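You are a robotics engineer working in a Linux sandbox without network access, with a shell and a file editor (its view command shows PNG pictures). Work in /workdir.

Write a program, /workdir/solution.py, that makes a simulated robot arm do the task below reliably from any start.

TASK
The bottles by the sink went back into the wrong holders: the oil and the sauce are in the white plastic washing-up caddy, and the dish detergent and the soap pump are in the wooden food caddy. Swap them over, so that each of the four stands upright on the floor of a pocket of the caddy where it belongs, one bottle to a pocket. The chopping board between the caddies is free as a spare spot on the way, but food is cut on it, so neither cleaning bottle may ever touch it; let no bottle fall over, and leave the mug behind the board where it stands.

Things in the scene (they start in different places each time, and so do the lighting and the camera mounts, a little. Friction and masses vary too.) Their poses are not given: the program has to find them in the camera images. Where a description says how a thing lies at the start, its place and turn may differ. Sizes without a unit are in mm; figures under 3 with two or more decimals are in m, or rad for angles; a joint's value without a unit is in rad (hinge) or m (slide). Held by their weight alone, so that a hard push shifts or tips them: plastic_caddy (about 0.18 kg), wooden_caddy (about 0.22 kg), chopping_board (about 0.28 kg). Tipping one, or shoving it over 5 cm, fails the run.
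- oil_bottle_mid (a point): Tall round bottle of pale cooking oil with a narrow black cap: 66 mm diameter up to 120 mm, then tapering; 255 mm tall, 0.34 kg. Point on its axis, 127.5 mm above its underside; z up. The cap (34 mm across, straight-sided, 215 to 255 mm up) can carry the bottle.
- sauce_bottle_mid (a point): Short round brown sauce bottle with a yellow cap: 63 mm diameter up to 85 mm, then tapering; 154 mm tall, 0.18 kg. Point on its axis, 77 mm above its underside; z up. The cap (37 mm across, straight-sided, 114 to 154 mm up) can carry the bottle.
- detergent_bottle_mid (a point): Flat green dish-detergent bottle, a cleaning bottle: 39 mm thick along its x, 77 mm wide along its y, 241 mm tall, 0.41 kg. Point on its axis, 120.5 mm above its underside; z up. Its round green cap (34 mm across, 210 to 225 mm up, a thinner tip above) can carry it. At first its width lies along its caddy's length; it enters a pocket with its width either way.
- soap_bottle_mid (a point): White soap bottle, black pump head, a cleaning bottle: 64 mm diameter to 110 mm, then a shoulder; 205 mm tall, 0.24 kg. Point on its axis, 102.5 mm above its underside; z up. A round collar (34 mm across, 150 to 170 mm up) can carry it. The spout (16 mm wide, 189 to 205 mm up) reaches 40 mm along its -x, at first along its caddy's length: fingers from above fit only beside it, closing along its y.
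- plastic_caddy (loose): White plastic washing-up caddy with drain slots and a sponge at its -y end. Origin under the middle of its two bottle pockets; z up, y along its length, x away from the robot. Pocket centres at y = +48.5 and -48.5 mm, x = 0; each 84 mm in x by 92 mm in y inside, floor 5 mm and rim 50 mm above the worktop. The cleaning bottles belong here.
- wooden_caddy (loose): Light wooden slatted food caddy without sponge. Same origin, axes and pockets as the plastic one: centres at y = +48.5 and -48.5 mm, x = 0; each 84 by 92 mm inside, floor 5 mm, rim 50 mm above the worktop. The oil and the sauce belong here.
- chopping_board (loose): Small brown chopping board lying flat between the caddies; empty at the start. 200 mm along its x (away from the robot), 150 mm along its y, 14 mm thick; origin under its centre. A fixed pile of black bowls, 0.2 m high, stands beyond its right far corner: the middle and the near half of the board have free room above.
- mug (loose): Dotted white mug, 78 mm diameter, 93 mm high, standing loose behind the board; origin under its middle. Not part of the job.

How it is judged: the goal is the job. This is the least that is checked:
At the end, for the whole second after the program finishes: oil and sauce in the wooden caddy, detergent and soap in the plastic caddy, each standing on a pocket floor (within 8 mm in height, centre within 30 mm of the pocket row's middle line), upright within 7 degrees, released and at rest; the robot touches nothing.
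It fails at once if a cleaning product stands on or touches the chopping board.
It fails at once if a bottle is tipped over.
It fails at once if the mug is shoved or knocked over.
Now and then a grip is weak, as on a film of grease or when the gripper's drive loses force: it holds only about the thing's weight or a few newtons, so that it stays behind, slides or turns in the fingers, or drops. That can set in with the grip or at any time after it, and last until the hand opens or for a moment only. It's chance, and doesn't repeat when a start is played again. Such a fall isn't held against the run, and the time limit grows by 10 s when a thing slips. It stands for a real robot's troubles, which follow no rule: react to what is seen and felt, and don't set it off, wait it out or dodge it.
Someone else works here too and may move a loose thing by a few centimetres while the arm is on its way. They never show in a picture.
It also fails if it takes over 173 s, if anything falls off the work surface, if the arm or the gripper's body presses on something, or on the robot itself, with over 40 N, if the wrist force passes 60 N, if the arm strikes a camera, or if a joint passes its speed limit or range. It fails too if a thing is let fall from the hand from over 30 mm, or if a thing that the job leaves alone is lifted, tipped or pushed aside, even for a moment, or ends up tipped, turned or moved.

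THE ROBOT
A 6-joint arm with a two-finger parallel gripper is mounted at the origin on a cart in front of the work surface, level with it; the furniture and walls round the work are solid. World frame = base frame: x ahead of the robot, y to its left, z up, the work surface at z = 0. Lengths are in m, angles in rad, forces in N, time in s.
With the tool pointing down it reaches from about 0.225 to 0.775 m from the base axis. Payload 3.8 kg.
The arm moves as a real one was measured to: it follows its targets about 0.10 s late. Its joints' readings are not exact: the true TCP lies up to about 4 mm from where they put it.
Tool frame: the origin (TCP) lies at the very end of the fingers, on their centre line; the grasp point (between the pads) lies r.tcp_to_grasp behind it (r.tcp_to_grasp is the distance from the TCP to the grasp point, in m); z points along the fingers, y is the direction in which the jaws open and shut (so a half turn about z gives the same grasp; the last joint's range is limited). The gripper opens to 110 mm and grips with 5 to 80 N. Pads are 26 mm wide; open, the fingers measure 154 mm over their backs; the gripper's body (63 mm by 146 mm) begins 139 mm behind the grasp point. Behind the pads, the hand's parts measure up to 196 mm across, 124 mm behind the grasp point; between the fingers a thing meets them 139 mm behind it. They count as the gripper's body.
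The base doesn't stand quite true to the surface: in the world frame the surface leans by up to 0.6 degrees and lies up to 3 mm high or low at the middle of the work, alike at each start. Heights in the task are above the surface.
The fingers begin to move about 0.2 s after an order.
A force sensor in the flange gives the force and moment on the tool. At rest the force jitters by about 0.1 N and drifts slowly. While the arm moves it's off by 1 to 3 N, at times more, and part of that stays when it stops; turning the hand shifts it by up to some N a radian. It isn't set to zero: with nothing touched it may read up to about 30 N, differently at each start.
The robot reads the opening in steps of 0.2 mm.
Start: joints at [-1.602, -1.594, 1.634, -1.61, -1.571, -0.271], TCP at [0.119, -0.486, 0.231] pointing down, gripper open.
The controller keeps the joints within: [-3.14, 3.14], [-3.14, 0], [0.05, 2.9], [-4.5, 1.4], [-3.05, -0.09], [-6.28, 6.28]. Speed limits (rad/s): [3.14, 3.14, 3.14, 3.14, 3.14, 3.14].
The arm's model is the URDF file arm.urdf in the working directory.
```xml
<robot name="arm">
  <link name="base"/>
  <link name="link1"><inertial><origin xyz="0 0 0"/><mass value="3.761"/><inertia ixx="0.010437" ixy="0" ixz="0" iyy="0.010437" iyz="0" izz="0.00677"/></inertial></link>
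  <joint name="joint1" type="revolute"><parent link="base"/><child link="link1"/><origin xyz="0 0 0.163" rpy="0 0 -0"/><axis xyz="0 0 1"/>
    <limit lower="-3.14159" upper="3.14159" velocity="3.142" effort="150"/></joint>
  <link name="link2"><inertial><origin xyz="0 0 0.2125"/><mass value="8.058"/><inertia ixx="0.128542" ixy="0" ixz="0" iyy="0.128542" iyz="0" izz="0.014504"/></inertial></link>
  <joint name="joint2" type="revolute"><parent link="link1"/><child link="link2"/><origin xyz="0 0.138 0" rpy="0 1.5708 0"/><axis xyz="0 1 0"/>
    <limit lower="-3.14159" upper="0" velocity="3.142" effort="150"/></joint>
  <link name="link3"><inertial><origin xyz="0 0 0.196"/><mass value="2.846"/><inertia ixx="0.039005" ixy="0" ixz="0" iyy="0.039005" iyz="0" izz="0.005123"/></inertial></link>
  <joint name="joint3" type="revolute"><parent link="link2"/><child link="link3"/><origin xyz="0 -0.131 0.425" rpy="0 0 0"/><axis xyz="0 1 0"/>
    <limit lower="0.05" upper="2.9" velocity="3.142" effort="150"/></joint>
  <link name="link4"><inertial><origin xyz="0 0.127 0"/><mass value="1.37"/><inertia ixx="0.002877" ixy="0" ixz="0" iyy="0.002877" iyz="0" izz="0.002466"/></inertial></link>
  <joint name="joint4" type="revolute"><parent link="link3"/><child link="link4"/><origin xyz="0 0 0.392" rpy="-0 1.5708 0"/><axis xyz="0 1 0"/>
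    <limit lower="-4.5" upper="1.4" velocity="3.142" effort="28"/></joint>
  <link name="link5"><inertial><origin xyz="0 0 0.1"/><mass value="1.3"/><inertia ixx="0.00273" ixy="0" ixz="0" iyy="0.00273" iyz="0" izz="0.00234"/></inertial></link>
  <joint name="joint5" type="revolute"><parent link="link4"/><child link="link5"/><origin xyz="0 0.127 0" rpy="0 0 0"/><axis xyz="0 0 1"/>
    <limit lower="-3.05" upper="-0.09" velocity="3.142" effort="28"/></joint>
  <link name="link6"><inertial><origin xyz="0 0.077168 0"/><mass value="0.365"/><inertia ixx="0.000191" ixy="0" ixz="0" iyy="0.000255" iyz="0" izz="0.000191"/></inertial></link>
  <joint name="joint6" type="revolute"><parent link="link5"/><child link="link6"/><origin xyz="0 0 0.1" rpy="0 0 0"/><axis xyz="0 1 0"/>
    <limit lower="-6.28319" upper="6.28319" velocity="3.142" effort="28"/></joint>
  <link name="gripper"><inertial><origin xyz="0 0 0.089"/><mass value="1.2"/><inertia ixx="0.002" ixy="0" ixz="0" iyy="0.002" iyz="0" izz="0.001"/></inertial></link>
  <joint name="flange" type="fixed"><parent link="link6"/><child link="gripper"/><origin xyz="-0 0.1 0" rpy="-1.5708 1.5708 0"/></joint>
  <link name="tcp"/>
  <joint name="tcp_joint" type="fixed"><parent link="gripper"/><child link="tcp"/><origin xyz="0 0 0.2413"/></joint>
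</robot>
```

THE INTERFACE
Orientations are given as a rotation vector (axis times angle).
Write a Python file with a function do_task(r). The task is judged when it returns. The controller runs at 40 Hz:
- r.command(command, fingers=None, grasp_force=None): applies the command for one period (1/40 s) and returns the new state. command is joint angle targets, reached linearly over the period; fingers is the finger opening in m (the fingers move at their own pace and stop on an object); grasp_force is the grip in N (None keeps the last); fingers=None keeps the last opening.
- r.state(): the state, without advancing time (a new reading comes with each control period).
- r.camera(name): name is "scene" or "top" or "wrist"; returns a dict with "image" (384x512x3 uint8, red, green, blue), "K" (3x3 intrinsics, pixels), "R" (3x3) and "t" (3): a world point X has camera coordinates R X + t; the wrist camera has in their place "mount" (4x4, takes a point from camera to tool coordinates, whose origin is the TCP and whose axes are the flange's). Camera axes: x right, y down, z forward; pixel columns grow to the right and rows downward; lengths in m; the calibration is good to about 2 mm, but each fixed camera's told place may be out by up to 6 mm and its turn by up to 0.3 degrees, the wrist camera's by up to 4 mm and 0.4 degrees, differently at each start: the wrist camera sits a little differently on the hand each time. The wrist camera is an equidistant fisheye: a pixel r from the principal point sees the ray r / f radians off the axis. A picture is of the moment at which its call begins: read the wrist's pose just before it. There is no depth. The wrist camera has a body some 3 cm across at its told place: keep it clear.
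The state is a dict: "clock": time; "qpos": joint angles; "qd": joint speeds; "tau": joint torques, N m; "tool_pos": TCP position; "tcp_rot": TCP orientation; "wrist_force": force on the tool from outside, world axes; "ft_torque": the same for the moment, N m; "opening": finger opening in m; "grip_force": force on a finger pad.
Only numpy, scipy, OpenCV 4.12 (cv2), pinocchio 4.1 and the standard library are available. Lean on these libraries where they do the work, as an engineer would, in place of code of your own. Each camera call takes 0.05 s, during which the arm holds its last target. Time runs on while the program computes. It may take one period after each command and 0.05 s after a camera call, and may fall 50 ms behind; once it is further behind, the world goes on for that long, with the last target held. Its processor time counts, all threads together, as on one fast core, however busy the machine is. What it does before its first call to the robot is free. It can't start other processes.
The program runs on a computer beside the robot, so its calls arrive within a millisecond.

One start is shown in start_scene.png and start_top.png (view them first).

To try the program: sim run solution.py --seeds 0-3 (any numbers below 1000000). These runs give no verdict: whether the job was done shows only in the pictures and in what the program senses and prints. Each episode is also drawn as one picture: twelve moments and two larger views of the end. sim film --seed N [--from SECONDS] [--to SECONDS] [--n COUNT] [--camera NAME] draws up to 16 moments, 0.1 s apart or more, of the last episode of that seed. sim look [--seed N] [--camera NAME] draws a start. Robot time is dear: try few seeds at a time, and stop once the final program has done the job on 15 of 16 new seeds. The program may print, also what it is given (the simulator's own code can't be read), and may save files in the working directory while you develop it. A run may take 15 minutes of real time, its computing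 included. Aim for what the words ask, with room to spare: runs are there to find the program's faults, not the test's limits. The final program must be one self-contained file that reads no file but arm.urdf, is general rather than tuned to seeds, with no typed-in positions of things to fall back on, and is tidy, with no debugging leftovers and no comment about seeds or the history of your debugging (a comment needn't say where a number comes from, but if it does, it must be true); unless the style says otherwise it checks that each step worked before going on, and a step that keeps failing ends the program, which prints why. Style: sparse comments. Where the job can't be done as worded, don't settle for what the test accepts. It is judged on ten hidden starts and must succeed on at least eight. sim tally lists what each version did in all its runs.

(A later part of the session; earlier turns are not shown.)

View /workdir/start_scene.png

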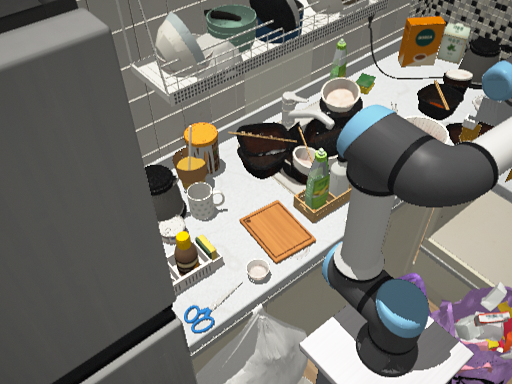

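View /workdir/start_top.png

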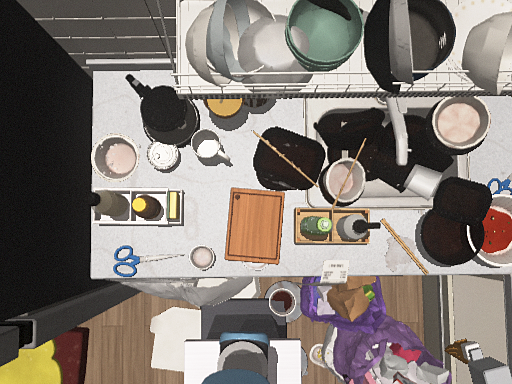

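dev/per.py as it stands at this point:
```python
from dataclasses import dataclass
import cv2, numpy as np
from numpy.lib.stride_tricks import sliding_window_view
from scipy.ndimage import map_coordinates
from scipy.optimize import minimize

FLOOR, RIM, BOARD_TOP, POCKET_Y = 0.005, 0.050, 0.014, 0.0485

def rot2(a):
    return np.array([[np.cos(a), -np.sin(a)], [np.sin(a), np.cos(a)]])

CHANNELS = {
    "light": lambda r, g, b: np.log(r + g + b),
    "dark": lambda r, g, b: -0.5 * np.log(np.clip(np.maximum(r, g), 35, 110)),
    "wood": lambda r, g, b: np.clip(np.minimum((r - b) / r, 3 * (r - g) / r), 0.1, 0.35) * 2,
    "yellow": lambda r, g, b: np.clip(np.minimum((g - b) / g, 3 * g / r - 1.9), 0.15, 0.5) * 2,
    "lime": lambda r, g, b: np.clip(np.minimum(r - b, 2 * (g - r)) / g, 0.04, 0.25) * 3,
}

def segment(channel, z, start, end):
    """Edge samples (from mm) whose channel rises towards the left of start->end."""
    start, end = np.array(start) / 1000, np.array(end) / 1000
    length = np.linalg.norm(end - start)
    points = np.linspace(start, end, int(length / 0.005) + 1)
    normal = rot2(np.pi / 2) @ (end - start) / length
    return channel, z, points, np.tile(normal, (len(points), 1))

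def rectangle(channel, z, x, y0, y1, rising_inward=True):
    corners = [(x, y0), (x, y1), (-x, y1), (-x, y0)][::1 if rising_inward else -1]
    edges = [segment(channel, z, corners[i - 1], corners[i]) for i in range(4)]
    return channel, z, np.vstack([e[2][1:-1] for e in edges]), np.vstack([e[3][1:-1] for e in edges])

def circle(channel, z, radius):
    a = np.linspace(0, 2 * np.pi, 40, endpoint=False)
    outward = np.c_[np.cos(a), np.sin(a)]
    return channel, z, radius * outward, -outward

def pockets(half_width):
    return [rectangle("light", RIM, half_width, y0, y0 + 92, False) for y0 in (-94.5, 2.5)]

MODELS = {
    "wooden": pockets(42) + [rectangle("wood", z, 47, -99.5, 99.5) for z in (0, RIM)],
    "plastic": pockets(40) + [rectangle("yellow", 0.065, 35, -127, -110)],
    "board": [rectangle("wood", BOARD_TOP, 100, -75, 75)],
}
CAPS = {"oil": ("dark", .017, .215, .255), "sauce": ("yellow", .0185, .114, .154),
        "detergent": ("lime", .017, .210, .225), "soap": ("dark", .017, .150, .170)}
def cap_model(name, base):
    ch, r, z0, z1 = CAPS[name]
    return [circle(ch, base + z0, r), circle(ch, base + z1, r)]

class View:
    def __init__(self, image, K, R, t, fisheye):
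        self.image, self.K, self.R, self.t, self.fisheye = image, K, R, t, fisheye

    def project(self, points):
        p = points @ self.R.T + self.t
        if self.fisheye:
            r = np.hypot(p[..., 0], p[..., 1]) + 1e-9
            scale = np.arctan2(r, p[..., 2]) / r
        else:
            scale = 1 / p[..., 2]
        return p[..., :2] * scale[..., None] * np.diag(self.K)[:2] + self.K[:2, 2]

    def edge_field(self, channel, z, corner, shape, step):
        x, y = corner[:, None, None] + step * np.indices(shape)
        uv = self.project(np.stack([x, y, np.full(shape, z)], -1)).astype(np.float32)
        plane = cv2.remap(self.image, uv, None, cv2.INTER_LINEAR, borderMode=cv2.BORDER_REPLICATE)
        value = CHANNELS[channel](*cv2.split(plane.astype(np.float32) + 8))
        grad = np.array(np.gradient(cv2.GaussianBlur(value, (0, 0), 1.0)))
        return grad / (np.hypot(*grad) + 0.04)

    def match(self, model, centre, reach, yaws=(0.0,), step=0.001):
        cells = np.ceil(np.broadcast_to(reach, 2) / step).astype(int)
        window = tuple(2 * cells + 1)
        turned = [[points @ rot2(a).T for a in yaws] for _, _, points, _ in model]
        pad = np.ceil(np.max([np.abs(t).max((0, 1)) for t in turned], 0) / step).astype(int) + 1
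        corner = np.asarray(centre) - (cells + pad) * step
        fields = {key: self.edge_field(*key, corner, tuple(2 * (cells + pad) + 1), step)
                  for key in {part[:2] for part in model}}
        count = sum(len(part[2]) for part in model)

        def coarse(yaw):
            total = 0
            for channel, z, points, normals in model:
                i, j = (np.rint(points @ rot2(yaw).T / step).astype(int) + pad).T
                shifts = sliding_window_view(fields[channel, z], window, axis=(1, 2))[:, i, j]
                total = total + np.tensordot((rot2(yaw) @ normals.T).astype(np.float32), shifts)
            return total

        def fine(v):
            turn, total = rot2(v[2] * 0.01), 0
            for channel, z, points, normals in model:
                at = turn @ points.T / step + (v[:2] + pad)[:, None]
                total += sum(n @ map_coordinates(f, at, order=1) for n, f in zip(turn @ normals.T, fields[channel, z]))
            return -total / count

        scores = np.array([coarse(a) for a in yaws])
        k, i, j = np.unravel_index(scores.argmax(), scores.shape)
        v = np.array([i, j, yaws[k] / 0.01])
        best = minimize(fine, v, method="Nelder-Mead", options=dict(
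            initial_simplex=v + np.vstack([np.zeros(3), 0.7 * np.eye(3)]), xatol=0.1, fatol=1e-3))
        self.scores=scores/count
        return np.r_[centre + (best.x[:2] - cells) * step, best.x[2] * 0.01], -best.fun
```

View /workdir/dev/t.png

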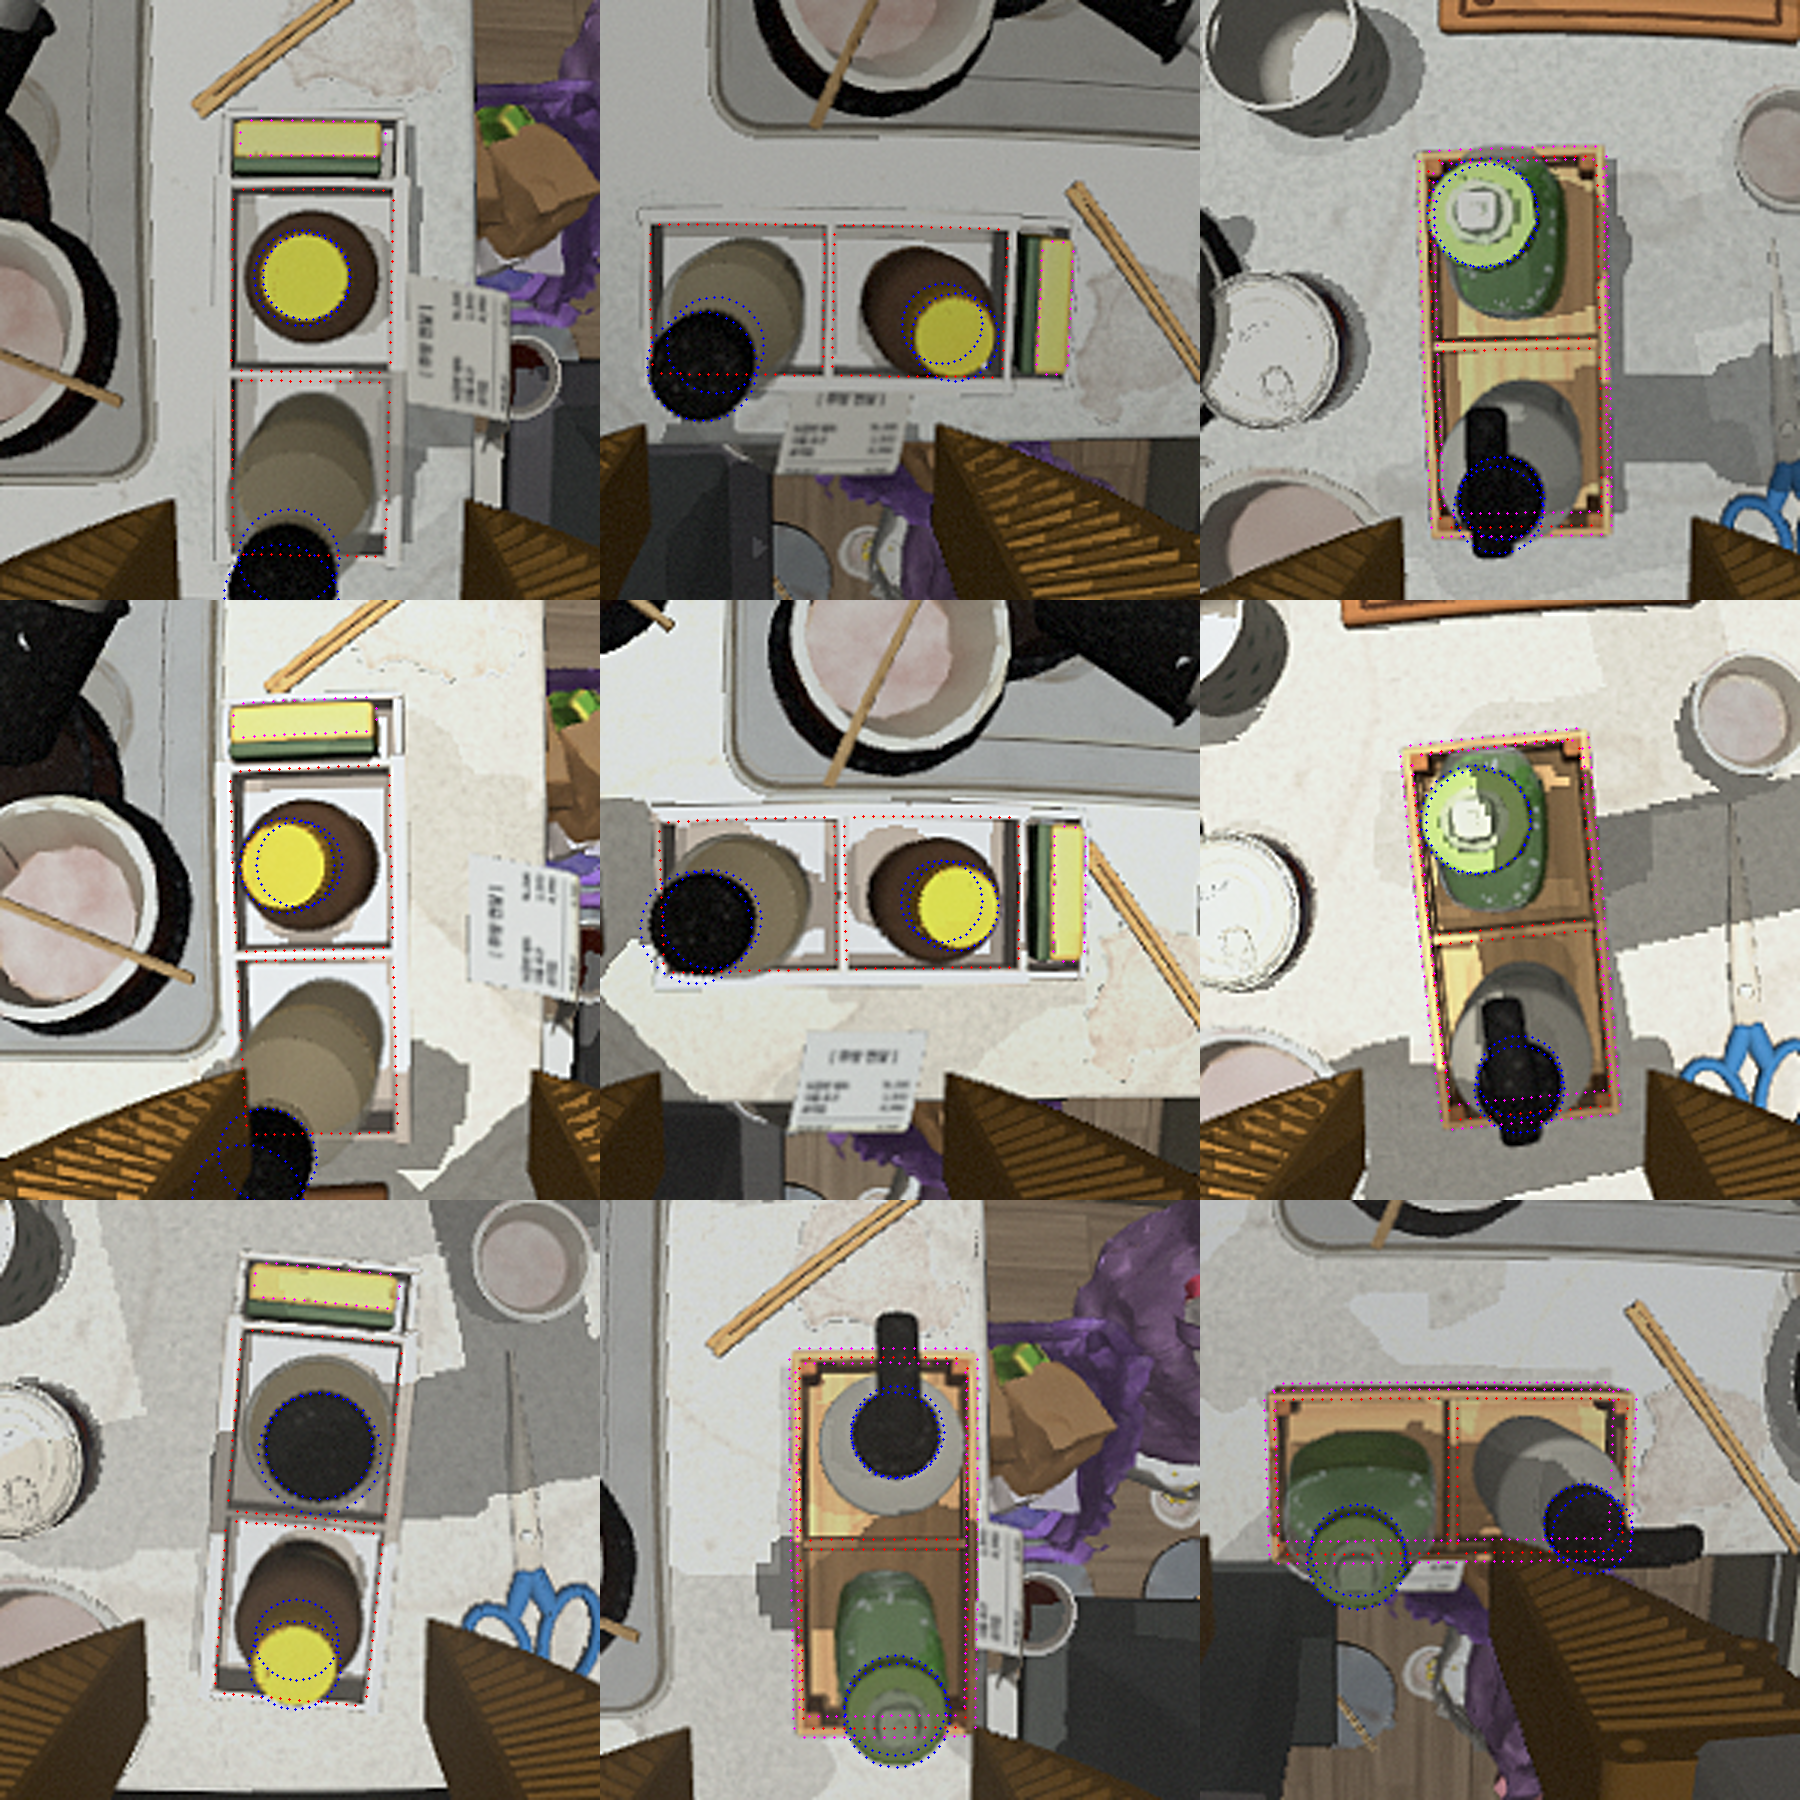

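```bash
cd /workdir; cat > solution.py <<'E'
"""Swap the food and the cleaning bottles between two caddies, parking one food bottle on the board."""
from dataclasses import dataclass

import cv2
import numpy as np
import pinocchio as pin
from numpy.lib.stride_tricks import sliding_window_view
from scipy.ndimage import map_coordinates, uniform_filter1d
from scipy.optimize import minimize
from scipy.spatial import ConvexHull

DT = 1 / 40
FLOOR, RIM, BOARD_TOP, POCKET_Y = 0.005, 0.050, 0.014, 0.0485
WORK_CENTRE, WORK_REACH = np.array([0.46, 0.0]), (0.16, 0.38)
TRAVEL_Z = 0.295  # fingertips clear the tallest bottle
CARRY_Z = 0.080  # a carried bottle's underside clears rims and sponge
PASSING = 0.105  # between the axes of a carried and a standing bottle
PARKING = np.array([-0.025, 0.025])  # in the board's frame, away from the pile of bowls
WIDE, NARROW, GRIP_FORCE = 0.100, 0.066, 50.0
MAX_TRIES = 4


class Stop(Exception):
    """The job cannot go on."""


class Retry(Exception):
    """A step failed in a way that a fresh look may mend."""


def rot2(a):
    return np.array([[np.cos(a), -np.sin(a)], [np.sin(a), np.cos(a)]])


def to_world(pose, point):
    return pose[:2] + rot2(pose[2]) @ point


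def distance(a, b):
    return np.linalg.norm(a[:2] - b[:2])


# ---------------------------------------------------------------- vision

CHANNELS = {
    "light": lambda r, g, b: np.log(r + g + b),
    "dark": lambda r, g, b: -0.5 * np.log(np.clip(np.maximum(r, g), 35, 110)),
    "wood": lambda r, g, b: 2 * np.clip(np.minimum(r - b, 3 * (r - g)) / r, 0.1, 0.35),
    "yellow": lambda r, g, b: 2 * np.clip(np.minimum((g - b) / g, 3 * g / r - 1.9), 0.15, 0.5),
    "lime": lambda r, g, b: 3 * np.clip(np.minimum(r - b, 2 * (g - r)) / g, 0.04, 0.25),
}


@dataclass
class Outline:
    """Contour of an upright prism; the channel rises along the normals."""
    channel: str
    bottom: float
    top: float
    points: np.ndarray
    normals: np.ndarray


def box(channel, bottom, top, half_x, y0, y1, rising=1):
    corners = np.array([(half_x, y0), (half_x, y1), (-half_x, y1), (-half_x, y0)])
    points, normals = [], []
    for a, b in zip(corners, np.roll(corners, -1, axis=0)):
        side = np.linspace(a, b, int(distance(a, b) / 0.005) + 1)[1:-1]
        points += list(side)
        normals += [rising * rot2(np.pi / 2) @ (b - a) / distance(a, b)] * len(side)
    return Outline(channel, bottom, top, np.array(points), np.array(normals))


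def cylinder(channel, bottom, top, radius):
    a = np.linspace(0, 2 * np.pi, 48, endpoint=False)
    outward = np.c_[np.cos(a), np.sin(a)]
    return Outline(channel, bottom, top, radius * outward, -outward)


def pocket_rims(half_x):
    return [box("light", RIM, RIM, half_x, y - 0.046, y + 0.046, rising=-1) for y in (-POCKET_Y, POCKET_Y)]


HOLDERS = {
    "wooden caddy": pocket_rims(0.042) + [box("wood", 0, RIM, 0.047, -0.0995, 0.0995)],
    "plastic caddy": pocket_rims(0.040) + [box("yellow", 0.065, 0.065, 0.035, -0.127, -0.110)],
    "board": [box("wood", 0, BOARD_TOP, 0.100, -0.075, 0.075)],
}


class View:
    def __init__(self, shot, hand=None):
        self.image, self.K, self.fisheye = shot["image"], shot["K"], hand is not None
        if self.fisheye:
            placement = hand @ shot["mount"]
            self.R, self.eye = placement[:3, :3].T, placement[:3, 3]
        else:
            self.R, self.eye = shot["R"], -shot["R"].T @ shot["t"]

    def project(self, points):
        p = (points - self.eye) @ self.R.T
        if self.fisheye:
            radius = np.hypot(p[..., 0], p[..., 1]) + 1e-9
            scale = np.arctan2(radius, p[..., 2]) / radius
        else:
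            scale = 1 / p[..., 2]
        return p[..., :2] * scale[..., None] * np.diag(self.K)[:2] + self.K[:2, 2]

    def edges(self, channel, z, corner, shape, step):
        """Softly normalised gradient of a channel on the level plane at height z."""
        x, y = corner[:, None, None] + step * np.indices(shape)
        pixels = self.project(np.stack([x, y, np.full(shape, z)], -1)).astype(np.float32)
        plane = cv2.remap(self.image, pixels, None, cv2.INTER_LINEAR, borderMode=cv2.BORDER_REPLICATE)
        value = CHANNELS[channel](*cv2.split(plane.astype(np.float32) + 8))
        gradient = np.array(np.gradient(cv2.GaussianBlur(value, (0, 0), 1.0)))
        return gradient / (np.hypot(*gradient) + 0.04)

    def silhouette(self, model, pose):
        """Sides that face the camera show their lower edge, the others their upper."""
        eye = rot2(-pose[2]) @ (self.eye[:2] - pose[:2])
        for part in model:
            facing = np.sum(part.normals * (eye - part.points), axis=1) < 0
            heights = np.where(facing, part.bottom, part.top)
            for z in np.unique(heights):
                yield (part.channel, z), part.points[heights == z], part.normals[heights == z]

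    def match(self, model, guess, reach, turn=0.0, step=0.001):
        """Best (x, y, yaw) of a model near a guess, and its edge score (at most 1)."""
        parts = list(self.silhouette(model, guess))
        count = int(turn / (0.02 + 10 * step))
        yaws = guess[2] + np.linspace(-turn, turn, 2 * count + 1)
        every = np.vstack([points for _, points, _ in parts])
        pad = (np.max([np.abs(every @ rot2(a).T).max(0) for a in yaws], axis=0) / step).astype(int) + 3
        cells = np.ceil(np.broadcast_to(reach, 2) / step).astype(int)
        corner, shape = guess[:2] - (cells + pad) * step, tuple(2 * (cells + pad) + 1)
        fields = {key: self.edges(*key, corner, shape, step) for key in {part[0] for part in parts}}

        def scan(yaw):
            total = np.zeros(2 * cells + 1, np.float32)
            for key, points, normals in parts:
                i, j = (np.rint(points @ rot2(yaw).T / step).astype(int) + pad).T
                shifts = sliding_window_view(fields[key], total.shape, axis=(1, 2))[:, i, j]
                total += np.tensordot((rot2(yaw) @ normals.T).astype(np.float32), shifts)
            return total

        def cost(v):
            spin, total = rot2(v[2] / 100 if turn else guess[2]), 0.0
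            for key, points, normals in parts:
                at = spin @ points.T / step + (v[:2] + pad)[:, None]
                total += sum(n @ map_coordinates(f, at, order=1) for n, f in zip(spin @ normals.T, fields[key]))
            return -total / len(every)

        scores = np.array([scan(a) for a in yaws])
        k, i, j = np.unravel_index(scores.argmax(), scores.shape)
        start = np.array([i, j, 100 * yaws[k]])[:3 if turn else 2]
        simplex = start + 0.7 * np.eye(len(start) + 1, len(start))
        best = minimize(cost, start, method="Nelder-Mead", options=dict(initial_simplex=simplex, xatol=0.1, fatol=1e-3))
        return np.r_[guess[:2] + (best.x[:2] - cells) * step, best.x[2] / 100 if turn else guess[2]], -best.fun

    def find(self, model, guess, reach, turn=0.0):
        rough, _ = self.match(model, guess, reach, turn, step=0.002)
        return self.match(model, rough, 0.004, min(turn, 0.035))


# ---------------------------------------------------------------- arm

class Arm:
    """Moves the downward-pointing hand; poses are (x, y, z, yaw), the jaws closing along the yaw direction."""

    def __init__(self, r):
        self.model = pin.buildModelFromUrdf("arm.urdf")
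        self.data, self.tcp = self.model.createData(), self.model.getFrameId("tcp")
        self.r, self.state = r, r.state()
        self.q = np.array(self.state["qpos"])
        jaws = pin.exp3(np.array(self.state["tcp_rot"]))[:, 1]
        self.pose = np.r_[self.state["tool_pos"], np.arctan2(jaws[1], jaws[0])]
        self.forces = [self.state["wrist_force"]] * 16

    def step(self, pose=None, **fingers):
        if pose is not None:
            c, s = np.cos(pose[3]), np.sin(pose[3])
            turn = np.array([[-s, c, 0], [c, s, 0], [0, 0, -1.0]])
            q = self.q
            for _ in range(3):
                jacobian = pin.computeFrameJacobian(self.model, self.data, q, self.tcp, pin.LOCAL_WORLD_ALIGNED)
                now = pin.updateFramePlacement(self.model, self.data, self.tcp)
                q = q + np.linalg.solve(jacobian, np.r_[pose[:3] - now.translation, pin.log3(turn @ now.rotation.T)])
            if np.abs(q - self.q).max() > 2.8 * DT and distance(pose, self.pose) > 0:
                raise Stop(f"{pose[:3].round(3)} is out of reach")
            self.q, self.pose = q, np.array(pose)
        self.state = self.r.command(self.q, **fingers)
        self.forces = self.forces[1:] + [self.state["wrist_force"]]

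    def wait(self, seconds):
        for _ in range(round(seconds / DT)):
            self.step()

    def jolt(self):
        return self.forces[-1] - np.mean(self.forces[:8], axis=0)

    def move(self, waypoints, speed=0.3, ramp=0.4, until=None):
        """Follow a smoothed polyline; returns True if `until` cut it short."""
        knots = np.vstack([self.pose, waypoints])
        times = np.r_[0, np.cumsum(np.linalg.norm(np.diff(knots, axis=0) * [1, 1, 1, 0.3], axis=1))] / speed
        ticks = np.arange(-ramp / 2 - 2 * DT, times[-1] + ramp / 2 + 4 * DT, DT)
        path = np.column_stack([np.interp(ticks, times, column) for column in knots.T])
        for width in (round(ramp / DT), 3):
            path = uniform_filter1d(path, width, axis=0, mode="nearest")
        for pose in path:
            self.step(pose)
            if until and until():
                return True
            if np.linalg.norm(self.jolt()) > 25:
                self.step(np.r_[self.state["tool_pos"], self.pose[3]])
                raise Stop(f"the arm ran into something at {self.pose[:3].round(3)}")
        return False

    def above(self, z):
        return np.r_[self.pose[:2], z, self.pose[3]]

    def lower(self, z, speed, force=5.0):
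        """Descend to z or until something resists; returns True on contact."""
        touched = self.move([self.above(z)], speed, 0.15, lambda: self.jolt()[2] > force)
        if touched:
            self.step(self.above(self.state["tool_pos"][2] + 0.0005))
        return touched

    def fingers(self, opening, force=None):
        self.step(fingers=opening, grasp_force=force)
        self.wait(0.25)
        recent = []
        while len(recent) < 5 or (np.ptp(recent[-5:]) > 0.0005 and len(recent) < 80):
            self.step()
            recent.append(self.state["opening"])

    def look(self):
        for _ in range(12):
            if np.linalg.norm(self.state["tool_pos"] - self.pose[:3]) < 0.0005:
                break
            self.step()
        state = self.r.state()
        hand = pin.SE3(pin.exp3(np.array(state["tcp_rot"])), np.array(state["tool_pos"]))
        return View(self.r.camera("wrist"), hand.homogeneous)


# ---------------------------------------------------------------- task

@dataclass(eq=False)
class Bottle:
    name: str
    home: str
    colour: str
    cap: tuple  # bottom, top and radius of the cap as it appears
    grip_z: float  # fingertip height above the underside
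    pose: np.ndarray = None
    holder: str = None
    side: int = 0

    @property
    def base(self):
        return {None: 0.0, "board": BOARD_TOP}.get(self.holder, FLOOR)

    def model(self, base=None):
        base = self.base if base is None else base
        return [cylinder(self.colour, base + self.cap[0], base + self.cap[1], self.cap[2])]


class Job:
    def __init__(self, r):
        self.r, self.arm, self.holders = r, Arm(r), {}
        self.bottles = [
            Bottle("sauce", "wooden caddy", "yellow", (0.118, 0.153, 0.018), 0.119),
            Bottle("oil", "wooden caddy", "dark", (0.222, 0.251, 0.0155), 0.220),
            Bottle("detergent", "plastic caddy", "lime", (0.210, 0.225, 0.017), 0.203),
            Bottle("soap", "plastic caddy", "dark", (0.150, 0.170, 0.0165), 0.153),
        ]

    def pocket(self, holder, side):
        pose = self.holders[holder]
        return np.r_[to_world(pose, PARKING if holder == "board" else (0, side * POCKET_Y)), pose[2]]

    def survey(self):
        top = View(self.r.camera("top"))
        centre = np.r_[WORK_CENTRE, 0]
        self.holders["board"], score = top.match(HOLDERS["board"], centre, (0.12, 0.15), 0.5, step=0.003)
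        sauce, oil, detergent, soap = self.bottles
        for marked, mate, caddy in ((sauce, oil, "plastic caddy"), (detergent, soap, "wooden caddy")):
            marked.holder = mate.holder = caddy
            marked.pose, score = top.find(marked.model(), centre, WORK_REACH)
            options = [top.match(mate.model(), marked.pose + (0, -2 * side * POCKET_Y, 0), 0.025) for side in (1, -1)]
            mate.pose = max(options, key=lambda o: o[1])[0]
            marked.side = 1 if marked.pose[1] > mate.pose[1] else -1
            mate.side = -marked.side
            self.holders[caddy] = (marked.pose + mate.pose) / 2

    def see_holder(self, view, holder, reach=0.055):
        before = self.holders[holder]
        pose, score = view.find(HOLDERS[holder], before, reach, 0.2)
        self.holders[holder] = pose
        for bottle in self.bottles:
            if bottle.holder == holder:
                bottle.pose = np.r_[to_world(pose, rot2(-before[2]) @ (bottle.pose - before)[:2]), bottle.pose[2] + pose[2] - before[2]]

    def hover(self, pose):
        self.arm.move([self.arm.above(TRAVEL_Z), np.r_[pose[:2], TRAVEL_Z, pose[2]]])

    def pick(self, bottle):
        arm = self.arm
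        arm.step(fingers=WIDE)
        self.hover(bottle.pose)
        self.see_holder(arm.look(), bottle.holder)
        self.hover(bottle.pose)
        bottle.pose, score = arm.look().find(bottle.model(), bottle.pose, 0.03)
        arm.step(fingers=NARROW)
        z = bottle.base + bottle.grip_z
        arm.move([np.r_[bottle.pose[:2], TRAVEL_Z, bottle.pose[2]], np.r_[bottle.pose[:2], z + 0.065, bottle.pose[2]]], 0.2)
        bottle.pose, score = arm.look().find(bottle.model(), bottle.pose, 0.03)
        arm.move([np.r_[bottle.pose[:2], z + 0.065, bottle.pose[2]]], 0.1, 0.15)
        if arm.lower(z, 0.05):
            raise Stop("hit")
        arm.look().find(bottle.model(), bottle.pose, 0.01)
        arm.fingers(0.0, GRIP_FORCE)
        held, score = arm.look().match(bottle.model(), bottle.pose, 0.008)
        self.offset = rot2(-arm.pose[3]) @ (held - arm.pose[:3])[:2]
        print(bottle.name, "gripped", arm.state["opening"], arm.state["grip_force"], self.offset)
        bottle.holder = None
        arm.move([arm.above(CARRY_Z + bottle.grip_z)], 0.15, 0.3)
        arm.look().match(bottle.model(CARRY_Z), held, 0.015)

    def route(self, carried, goal):
        """Shortest way to the goal that passes the standing bottles on the robot's side."""
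        start = self.arm.pose[:2]
        low, high = sorted((start[1], goal[1]))
        points = [start, goal, (2.0, (low + high) / 2)]
        a = np.linspace(0.5 * np.pi, 1.5 * np.pi, 17)
        for other in self.bottles:
            if other is not carried:
                ring = other.pose[:2] + PASSING * np.c_[np.cos(a), np.sin(a)]
                points += [p for p in ring if low + 0.002 < p[1] < high - 0.002]
        way = [points[i] for i in ConvexHull(points).vertices if i > 2]
        return sorted(way, key=lambda p: abs(p[1] - start[1])) + [goal]

    def place(self, bottle, holder, side):
        arm = self.arm
        z = CARRY_Z + bottle.grip_z
        target = self.pocket(holder, side)
        goal = to_world(target, (0 if holder == "board" else -PASSING, 0))
        way = self.route(bottle, goal)
        yaws = np.linspace(arm.pose[3], target[2], len(way) + 1)[1:]
        arm.move([np.r_[p, z, yaw] for p, yaw in zip(way, yaws)], 0.25, 0.35)
        for reach in (0.055, 0.055):
            self.see_holder(arm.look(), holder, reach)
            target = self.pocket(holder, side)
            arm.move([np.r_[to_world(target, -self.offset), z, target[2]]], 0.2, 0.3)
        bottle.holder, bottle.side, bottle.pose = holder, side, target
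        rest = bottle.base + bottle.grip_z
        if arm.lower(rest + 0.008, 0.035):
            raise Stop("hit rim")
        touched = arm.lower(rest - 0.01, 0.01)
        print(bottle.name, "placed", touched, arm.pose[2] - rest)
        arm.wait(0.2)
        arm.fingers(NARROW)
        arm.move([arm.above(TRAVEL_Z)], 0.2)
        view = arm.look()
        self.see_holder(view, holder)
        bottle.pose, score = view.find(bottle.model(), bottle.pose, 0.03)
        print("   off centre", (bottle.pose - self.pocket(holder, side)).round(4))

    def next_move(self):
        waiting = [b for b in self.bottles if b.holder != b.home]
        for bottle in sorted(waiting, key=lambda b: (b.holder == "board", b.holder is not None)):
            taken = [b.side for b in self.bottles if b.holder == bottle.home]
            for side in (1, -1):
                if side not in taken:
                    return bottle, bottle.home, side
        return (waiting[0], "board", 0) if waiting else None

    def run(self):
        self.survey()
        while move := self.next_move():
            self.pick(move[0])
            self.place(*move)


def do_task(r):
    try:
        Job(r).run()
    except Stop as reason:
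        print("Stopped:", reason)
E
cat > dev/h.py <<'E'
import pickle,time,traceback,os,sys,types
S=types.ModuleType('S');sys.modules['S']=S
exec(compile(open('solution.py').read(),'solution.py','exec'),S.__dict__)
import numpy as np
np.set_printoptions(precision=4,suppress=True)
LOG=dict(st=[],shots=[],m=[])
class R:
    def __init__(s,r):s.r=r;s.tcp_to_grasp=r.tcp_to_grasp
    def state(s):return s.r.state()
    def command(s,q,**k):
        st=s.r.command(q,**k);LOG['st'].append(dict(st,cmd=k));return st
    def camera(s,n):
        st=s.r.state();c=s.r.camera(n);LOG['shots'].append((n,st,c));return c
om=S.View.match
def match(s,model,guess,reach,turn=0.0,step=.001):
    p,sc=om(s,model,guess,reach,turn,step)
    fr=sys._getframe(1);fn=fr.f_code.co_name
    if fn=='find':fn=fr.f_back.f_code.co_name+'/find'
    i=max(i for i,x in enumerate(LOG['shots']) if x[2]['image'] is s.image)
    LOG['m'].append(dict(shot=i,fn=fn,model=[vars(o) for o in model],guess=guess,reach=reach,turn=turn,step=step,p=p,sc=sc,eye=s.eye,R=s.R))
    return p,sc
S.View.match=match
def do_task(r,W=R):
    try:S.do_task(W(r))
    except Exception:print(traceback.format_exc())
    finally:
        k='%.4f'%(LOG['shots'][0][2]['t'][0])+'_%d'%(time.time()%100000);print('log',k)
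        pickle.dump(LOG,open(f'dev/L_{k}.pkl','wb'))
E
sim run dev/h.py --seeds 0-1
```

```text
seed 0: ran (82.82 s, 0.29 s of it while the program computed)
  peaks (forces smoothed over 0.04 s; joint_speed as a share of its limit): {'wrist_N': 7.4, 'joint_speed': 0.3}
  printed:
    sauce gripped 0.034277999999999996 48.44690959442232 [-0.0007  0.0003]
    sauce placed True -0.0005240198095891324
       off centre [-0.0001 -0.0006  0.    ]
    detergent gripped 0.029944 49.96760950045427 [-0.0006 -0.0001]
    detergent placed True 0.0023422467917108003
       off centre [0.0001 0.0021 0.    ]
    oil gripped 0.03152 49.988612891315256 [-0.0007 -0.0003]
    oil placed True -0.0018659218733531602
       off centre [ 0.0004 -0.0011  0.    ]
    soap gripped 0.029352999999999997 49.981702714685525 [-0.0008  0.0001]
    soap placed True 0.003323956614357859
       off centre [0.0004 0.0024 0.    ]
    sauce gripped 0.034277999999999996 48.97209189366549 [-0.0007  0.0001]
    sauce placed True -0.0010089491426909236
       off centre [ 0.0001 -0.0002  0.    ]
    log 0.0126_17947
seed 1: ran (62.9 s, 0.17 s of it while the program computed)
  peaks (forces smoothed over 0.04 s; joint_speed as a share of its limit): {'wrist_N': 11.18, 'joint_speed': 0.33}
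  printed:
    sauce gripped 0.034475 48.53813790352433 [0.0028 0.0001]
    sauce placed True -0.0013103089417378089
       off centre [-0.0019 -0.0013  0.    ]
    detergent gripped 0.029944 49.86649865285358 [ 0.0029 -0.    ]
    detergent placed True 0.00291301772602387
       off centre [-0.0029  0.0015  0.    ]
    oil gripped 0.03152 49.92321347679393 [0.0028 0.0003]
    oil placed True -0.0016882349940753327
       off centre [-0.0002 -0.0008 -0.    ]
    soap gripped 0.026201 49.98884933149384 [ 0.0037 -0.0006]
    Stopped: hit rim
    log 0.0060_17902
seed 0 drawn, picture: /workdir/pics/film_13_0.png
seed 1 drawn, picture: /workdir/pics/film_13_1.png
2 run
```

View /workdir/pics/film_13_0.png

```bash
cd /workdir; cat > dev/lv.py <<'E'
import sys,pickle,types,cv2,numpy as np,glob
sys.path.insert(0,'.');import solution as S, pinocchio as pin
np.set_printoptions(precision=4,suppress=True,linewidth=200)
def load(k): return pickle.load(open(sorted(glob.glob(f'dev/L_*{k}*.pkl'))[-1],'rb'))
def view(L,i):
    n,st,c=L['shots'][i]
    return S.View(c,pin.SE3(pin.exp3(np.array(st['tcp_rot'])),np.array(st['tool_pos'])).homogeneous) if n=='wrist' else S.View(c)
def tile(L,i,ms,Z=2,H=100):
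    v=view(L,i)
    u=v.project(np.r_[ms[-1]['p'][:2],.08]).astype(int) if ms else np.array([256,180]);u=np.clip(u,[H,H],[511-H,383-H])
    im=cv2.resize(v.image[u[1]-H:u[1]+H,u[0]-H:u[0]+H],None,fx=Z,fy=Z,interpolation=cv2.INTER_CUBIC)
    y=14
    cv2.putText(im,'%d t=%.1f'%(i,L['shots'][i][1]['clock']),(2,y),0,.5,(255,0,0))
    for m in ms:
        p=m['p'];y+=14;cv2.putText(im,'%s %.2f'%(m['fn'],m['sc']),(2,y),0,.45,(255,0,0))
        for (ch,z),P,N in v.silhouette([S.Outline(**o) for o in m['model']],p):
            for q in (v.project(np.c_[P@S.rot2(p[2]).T+p[:2],np.full(len(P),z)])-u+H+.5)*Z: cv2.circle(im,tuple(q.astype(int)),1,(255,0,0) if ch=='light' else (0,100,255) if z>.1 else (255,0,255),-1)
    return im
def sheet(T,n=5,f='dev/t.png'):
    T=T+[np.zeros_like(T[0])]*(-len(T)%n);cv2.imwrite(f,np.vstack([np.hstack(T[i:i+n]) for i in range(0,len(T),n)])[...,::-1])
def final(L,i): return [m for m in L['m'] if m['shot']==i and m['step']<.0015]
if __name__=='__main__':
    L=load(sys.argv[1]);a,b=int(sys.argv[2]),int(sys.argv[3])
    sheet([tile(L,i,final(L,i)[-3:]) for i in range(a,min(b,len(L['shots'])))])
    for m in L['m']:
        if a<=m['shot']<b and m['step']<.0015:print(m['shot'],m['fn'],m['model'][-1]['channel'],m['p'],'%.2f'%m['sc'])
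E
python dev/lv.py 17902 17 37
```

View /workdir/dev/t.png

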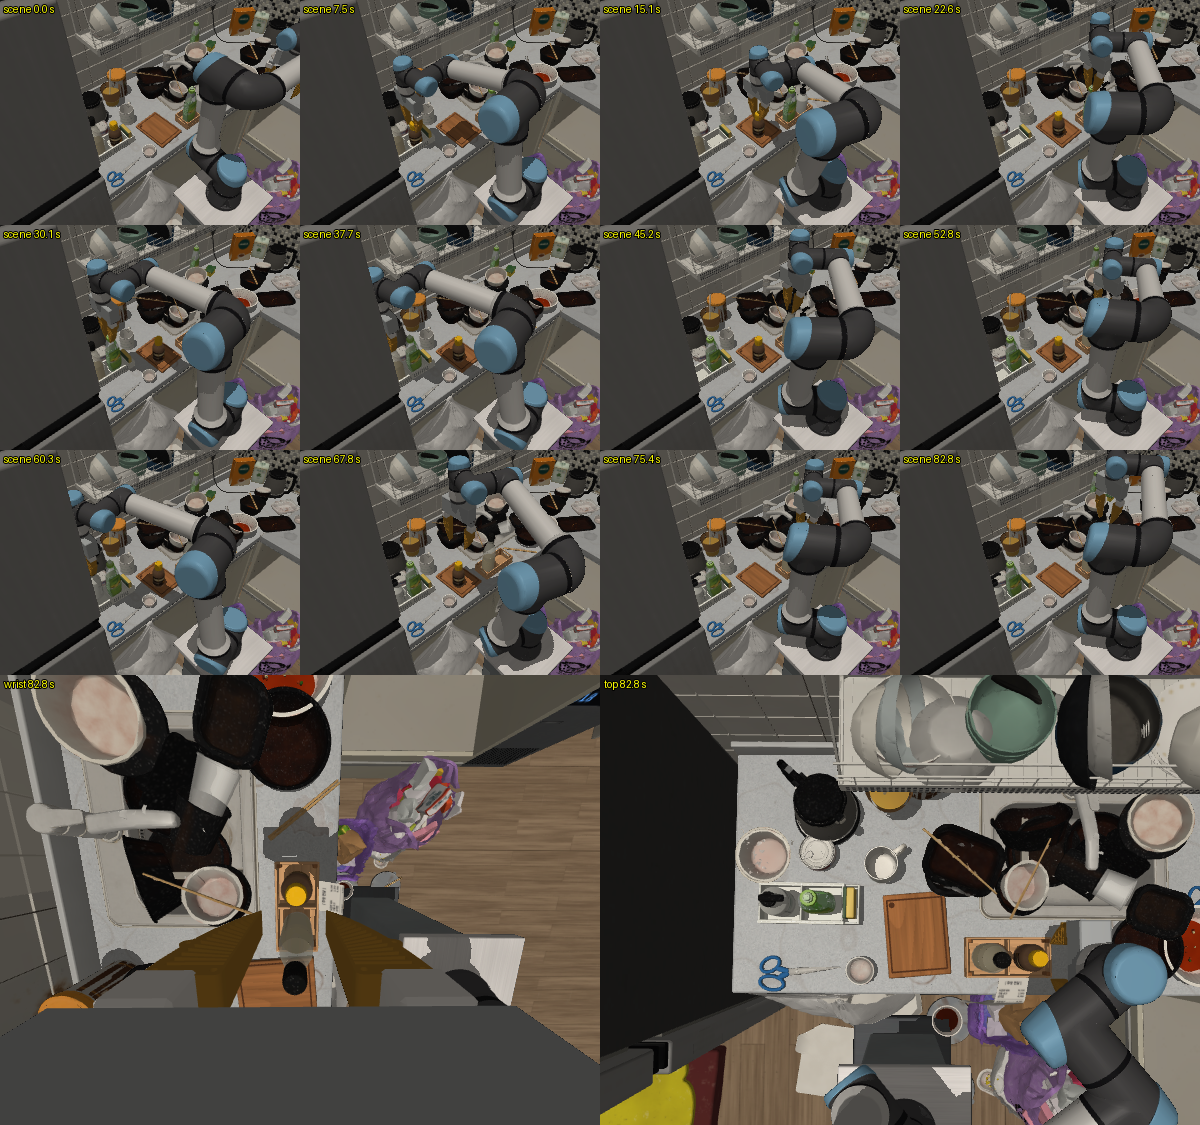

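```text
17 see_holder/find yellow [0.5188 0.2445 0.0121] 0.51
18 see_holder/find yellow [0.5189 0.2443 0.0134] 0.57
18 place/find lime [0.5153 0.2943 0.0134] 0.78
19 see_holder/find yellow [0.5182 0.2445 0.0098] 0.47
20 pick/find dark [0.5221 0.1967 0.0098] 0.76
21 pick/find dark [0.5221 0.1966 0.0098] 0.76
22 pick/find dark [0.5221 0.1966 0.0098] 0.79
23 pick dark [0.5249 0.1969 0.0098] 0.78
24 pick dark [0.5251 0.1966 0.0098] 0.79
25 see_holder/find wood [ 0.4372 -0.2525 -0.0754] 0.65
26 see_holder/find wood [ 0.4374 -0.2533 -0.0738] 0.60
27 see_holder/find wood [ 0.4373 -0.2535 -0.0743] 0.67
27 place/find dark [ 0.4407 -0.206  -0.0743] 0.76
28 see_holder/find wood [ 0.4371 -0.2533 -0.0751] 0.68
29 pick/find dark [ 0.434  -0.3028 -0.0751] 0.51
30 pick/find dark [ 0.434  -0.3046 -0.0751] 0.51
31 pick/find dark [ 0.434  -0.3052 -0.0751] 0.55
32 pick dark [ 0.4377 -0.3055 -0.0751] 0.42
33 pick dark [ 0.4381 -0.305  -0.0751] 0.40
34 see_holder/find yellow [ 0.5182  0.2071 -0.0068] 0.31
35 see_holder/find yellow [0.5037 0.2448 0.034 ] 0.19
```

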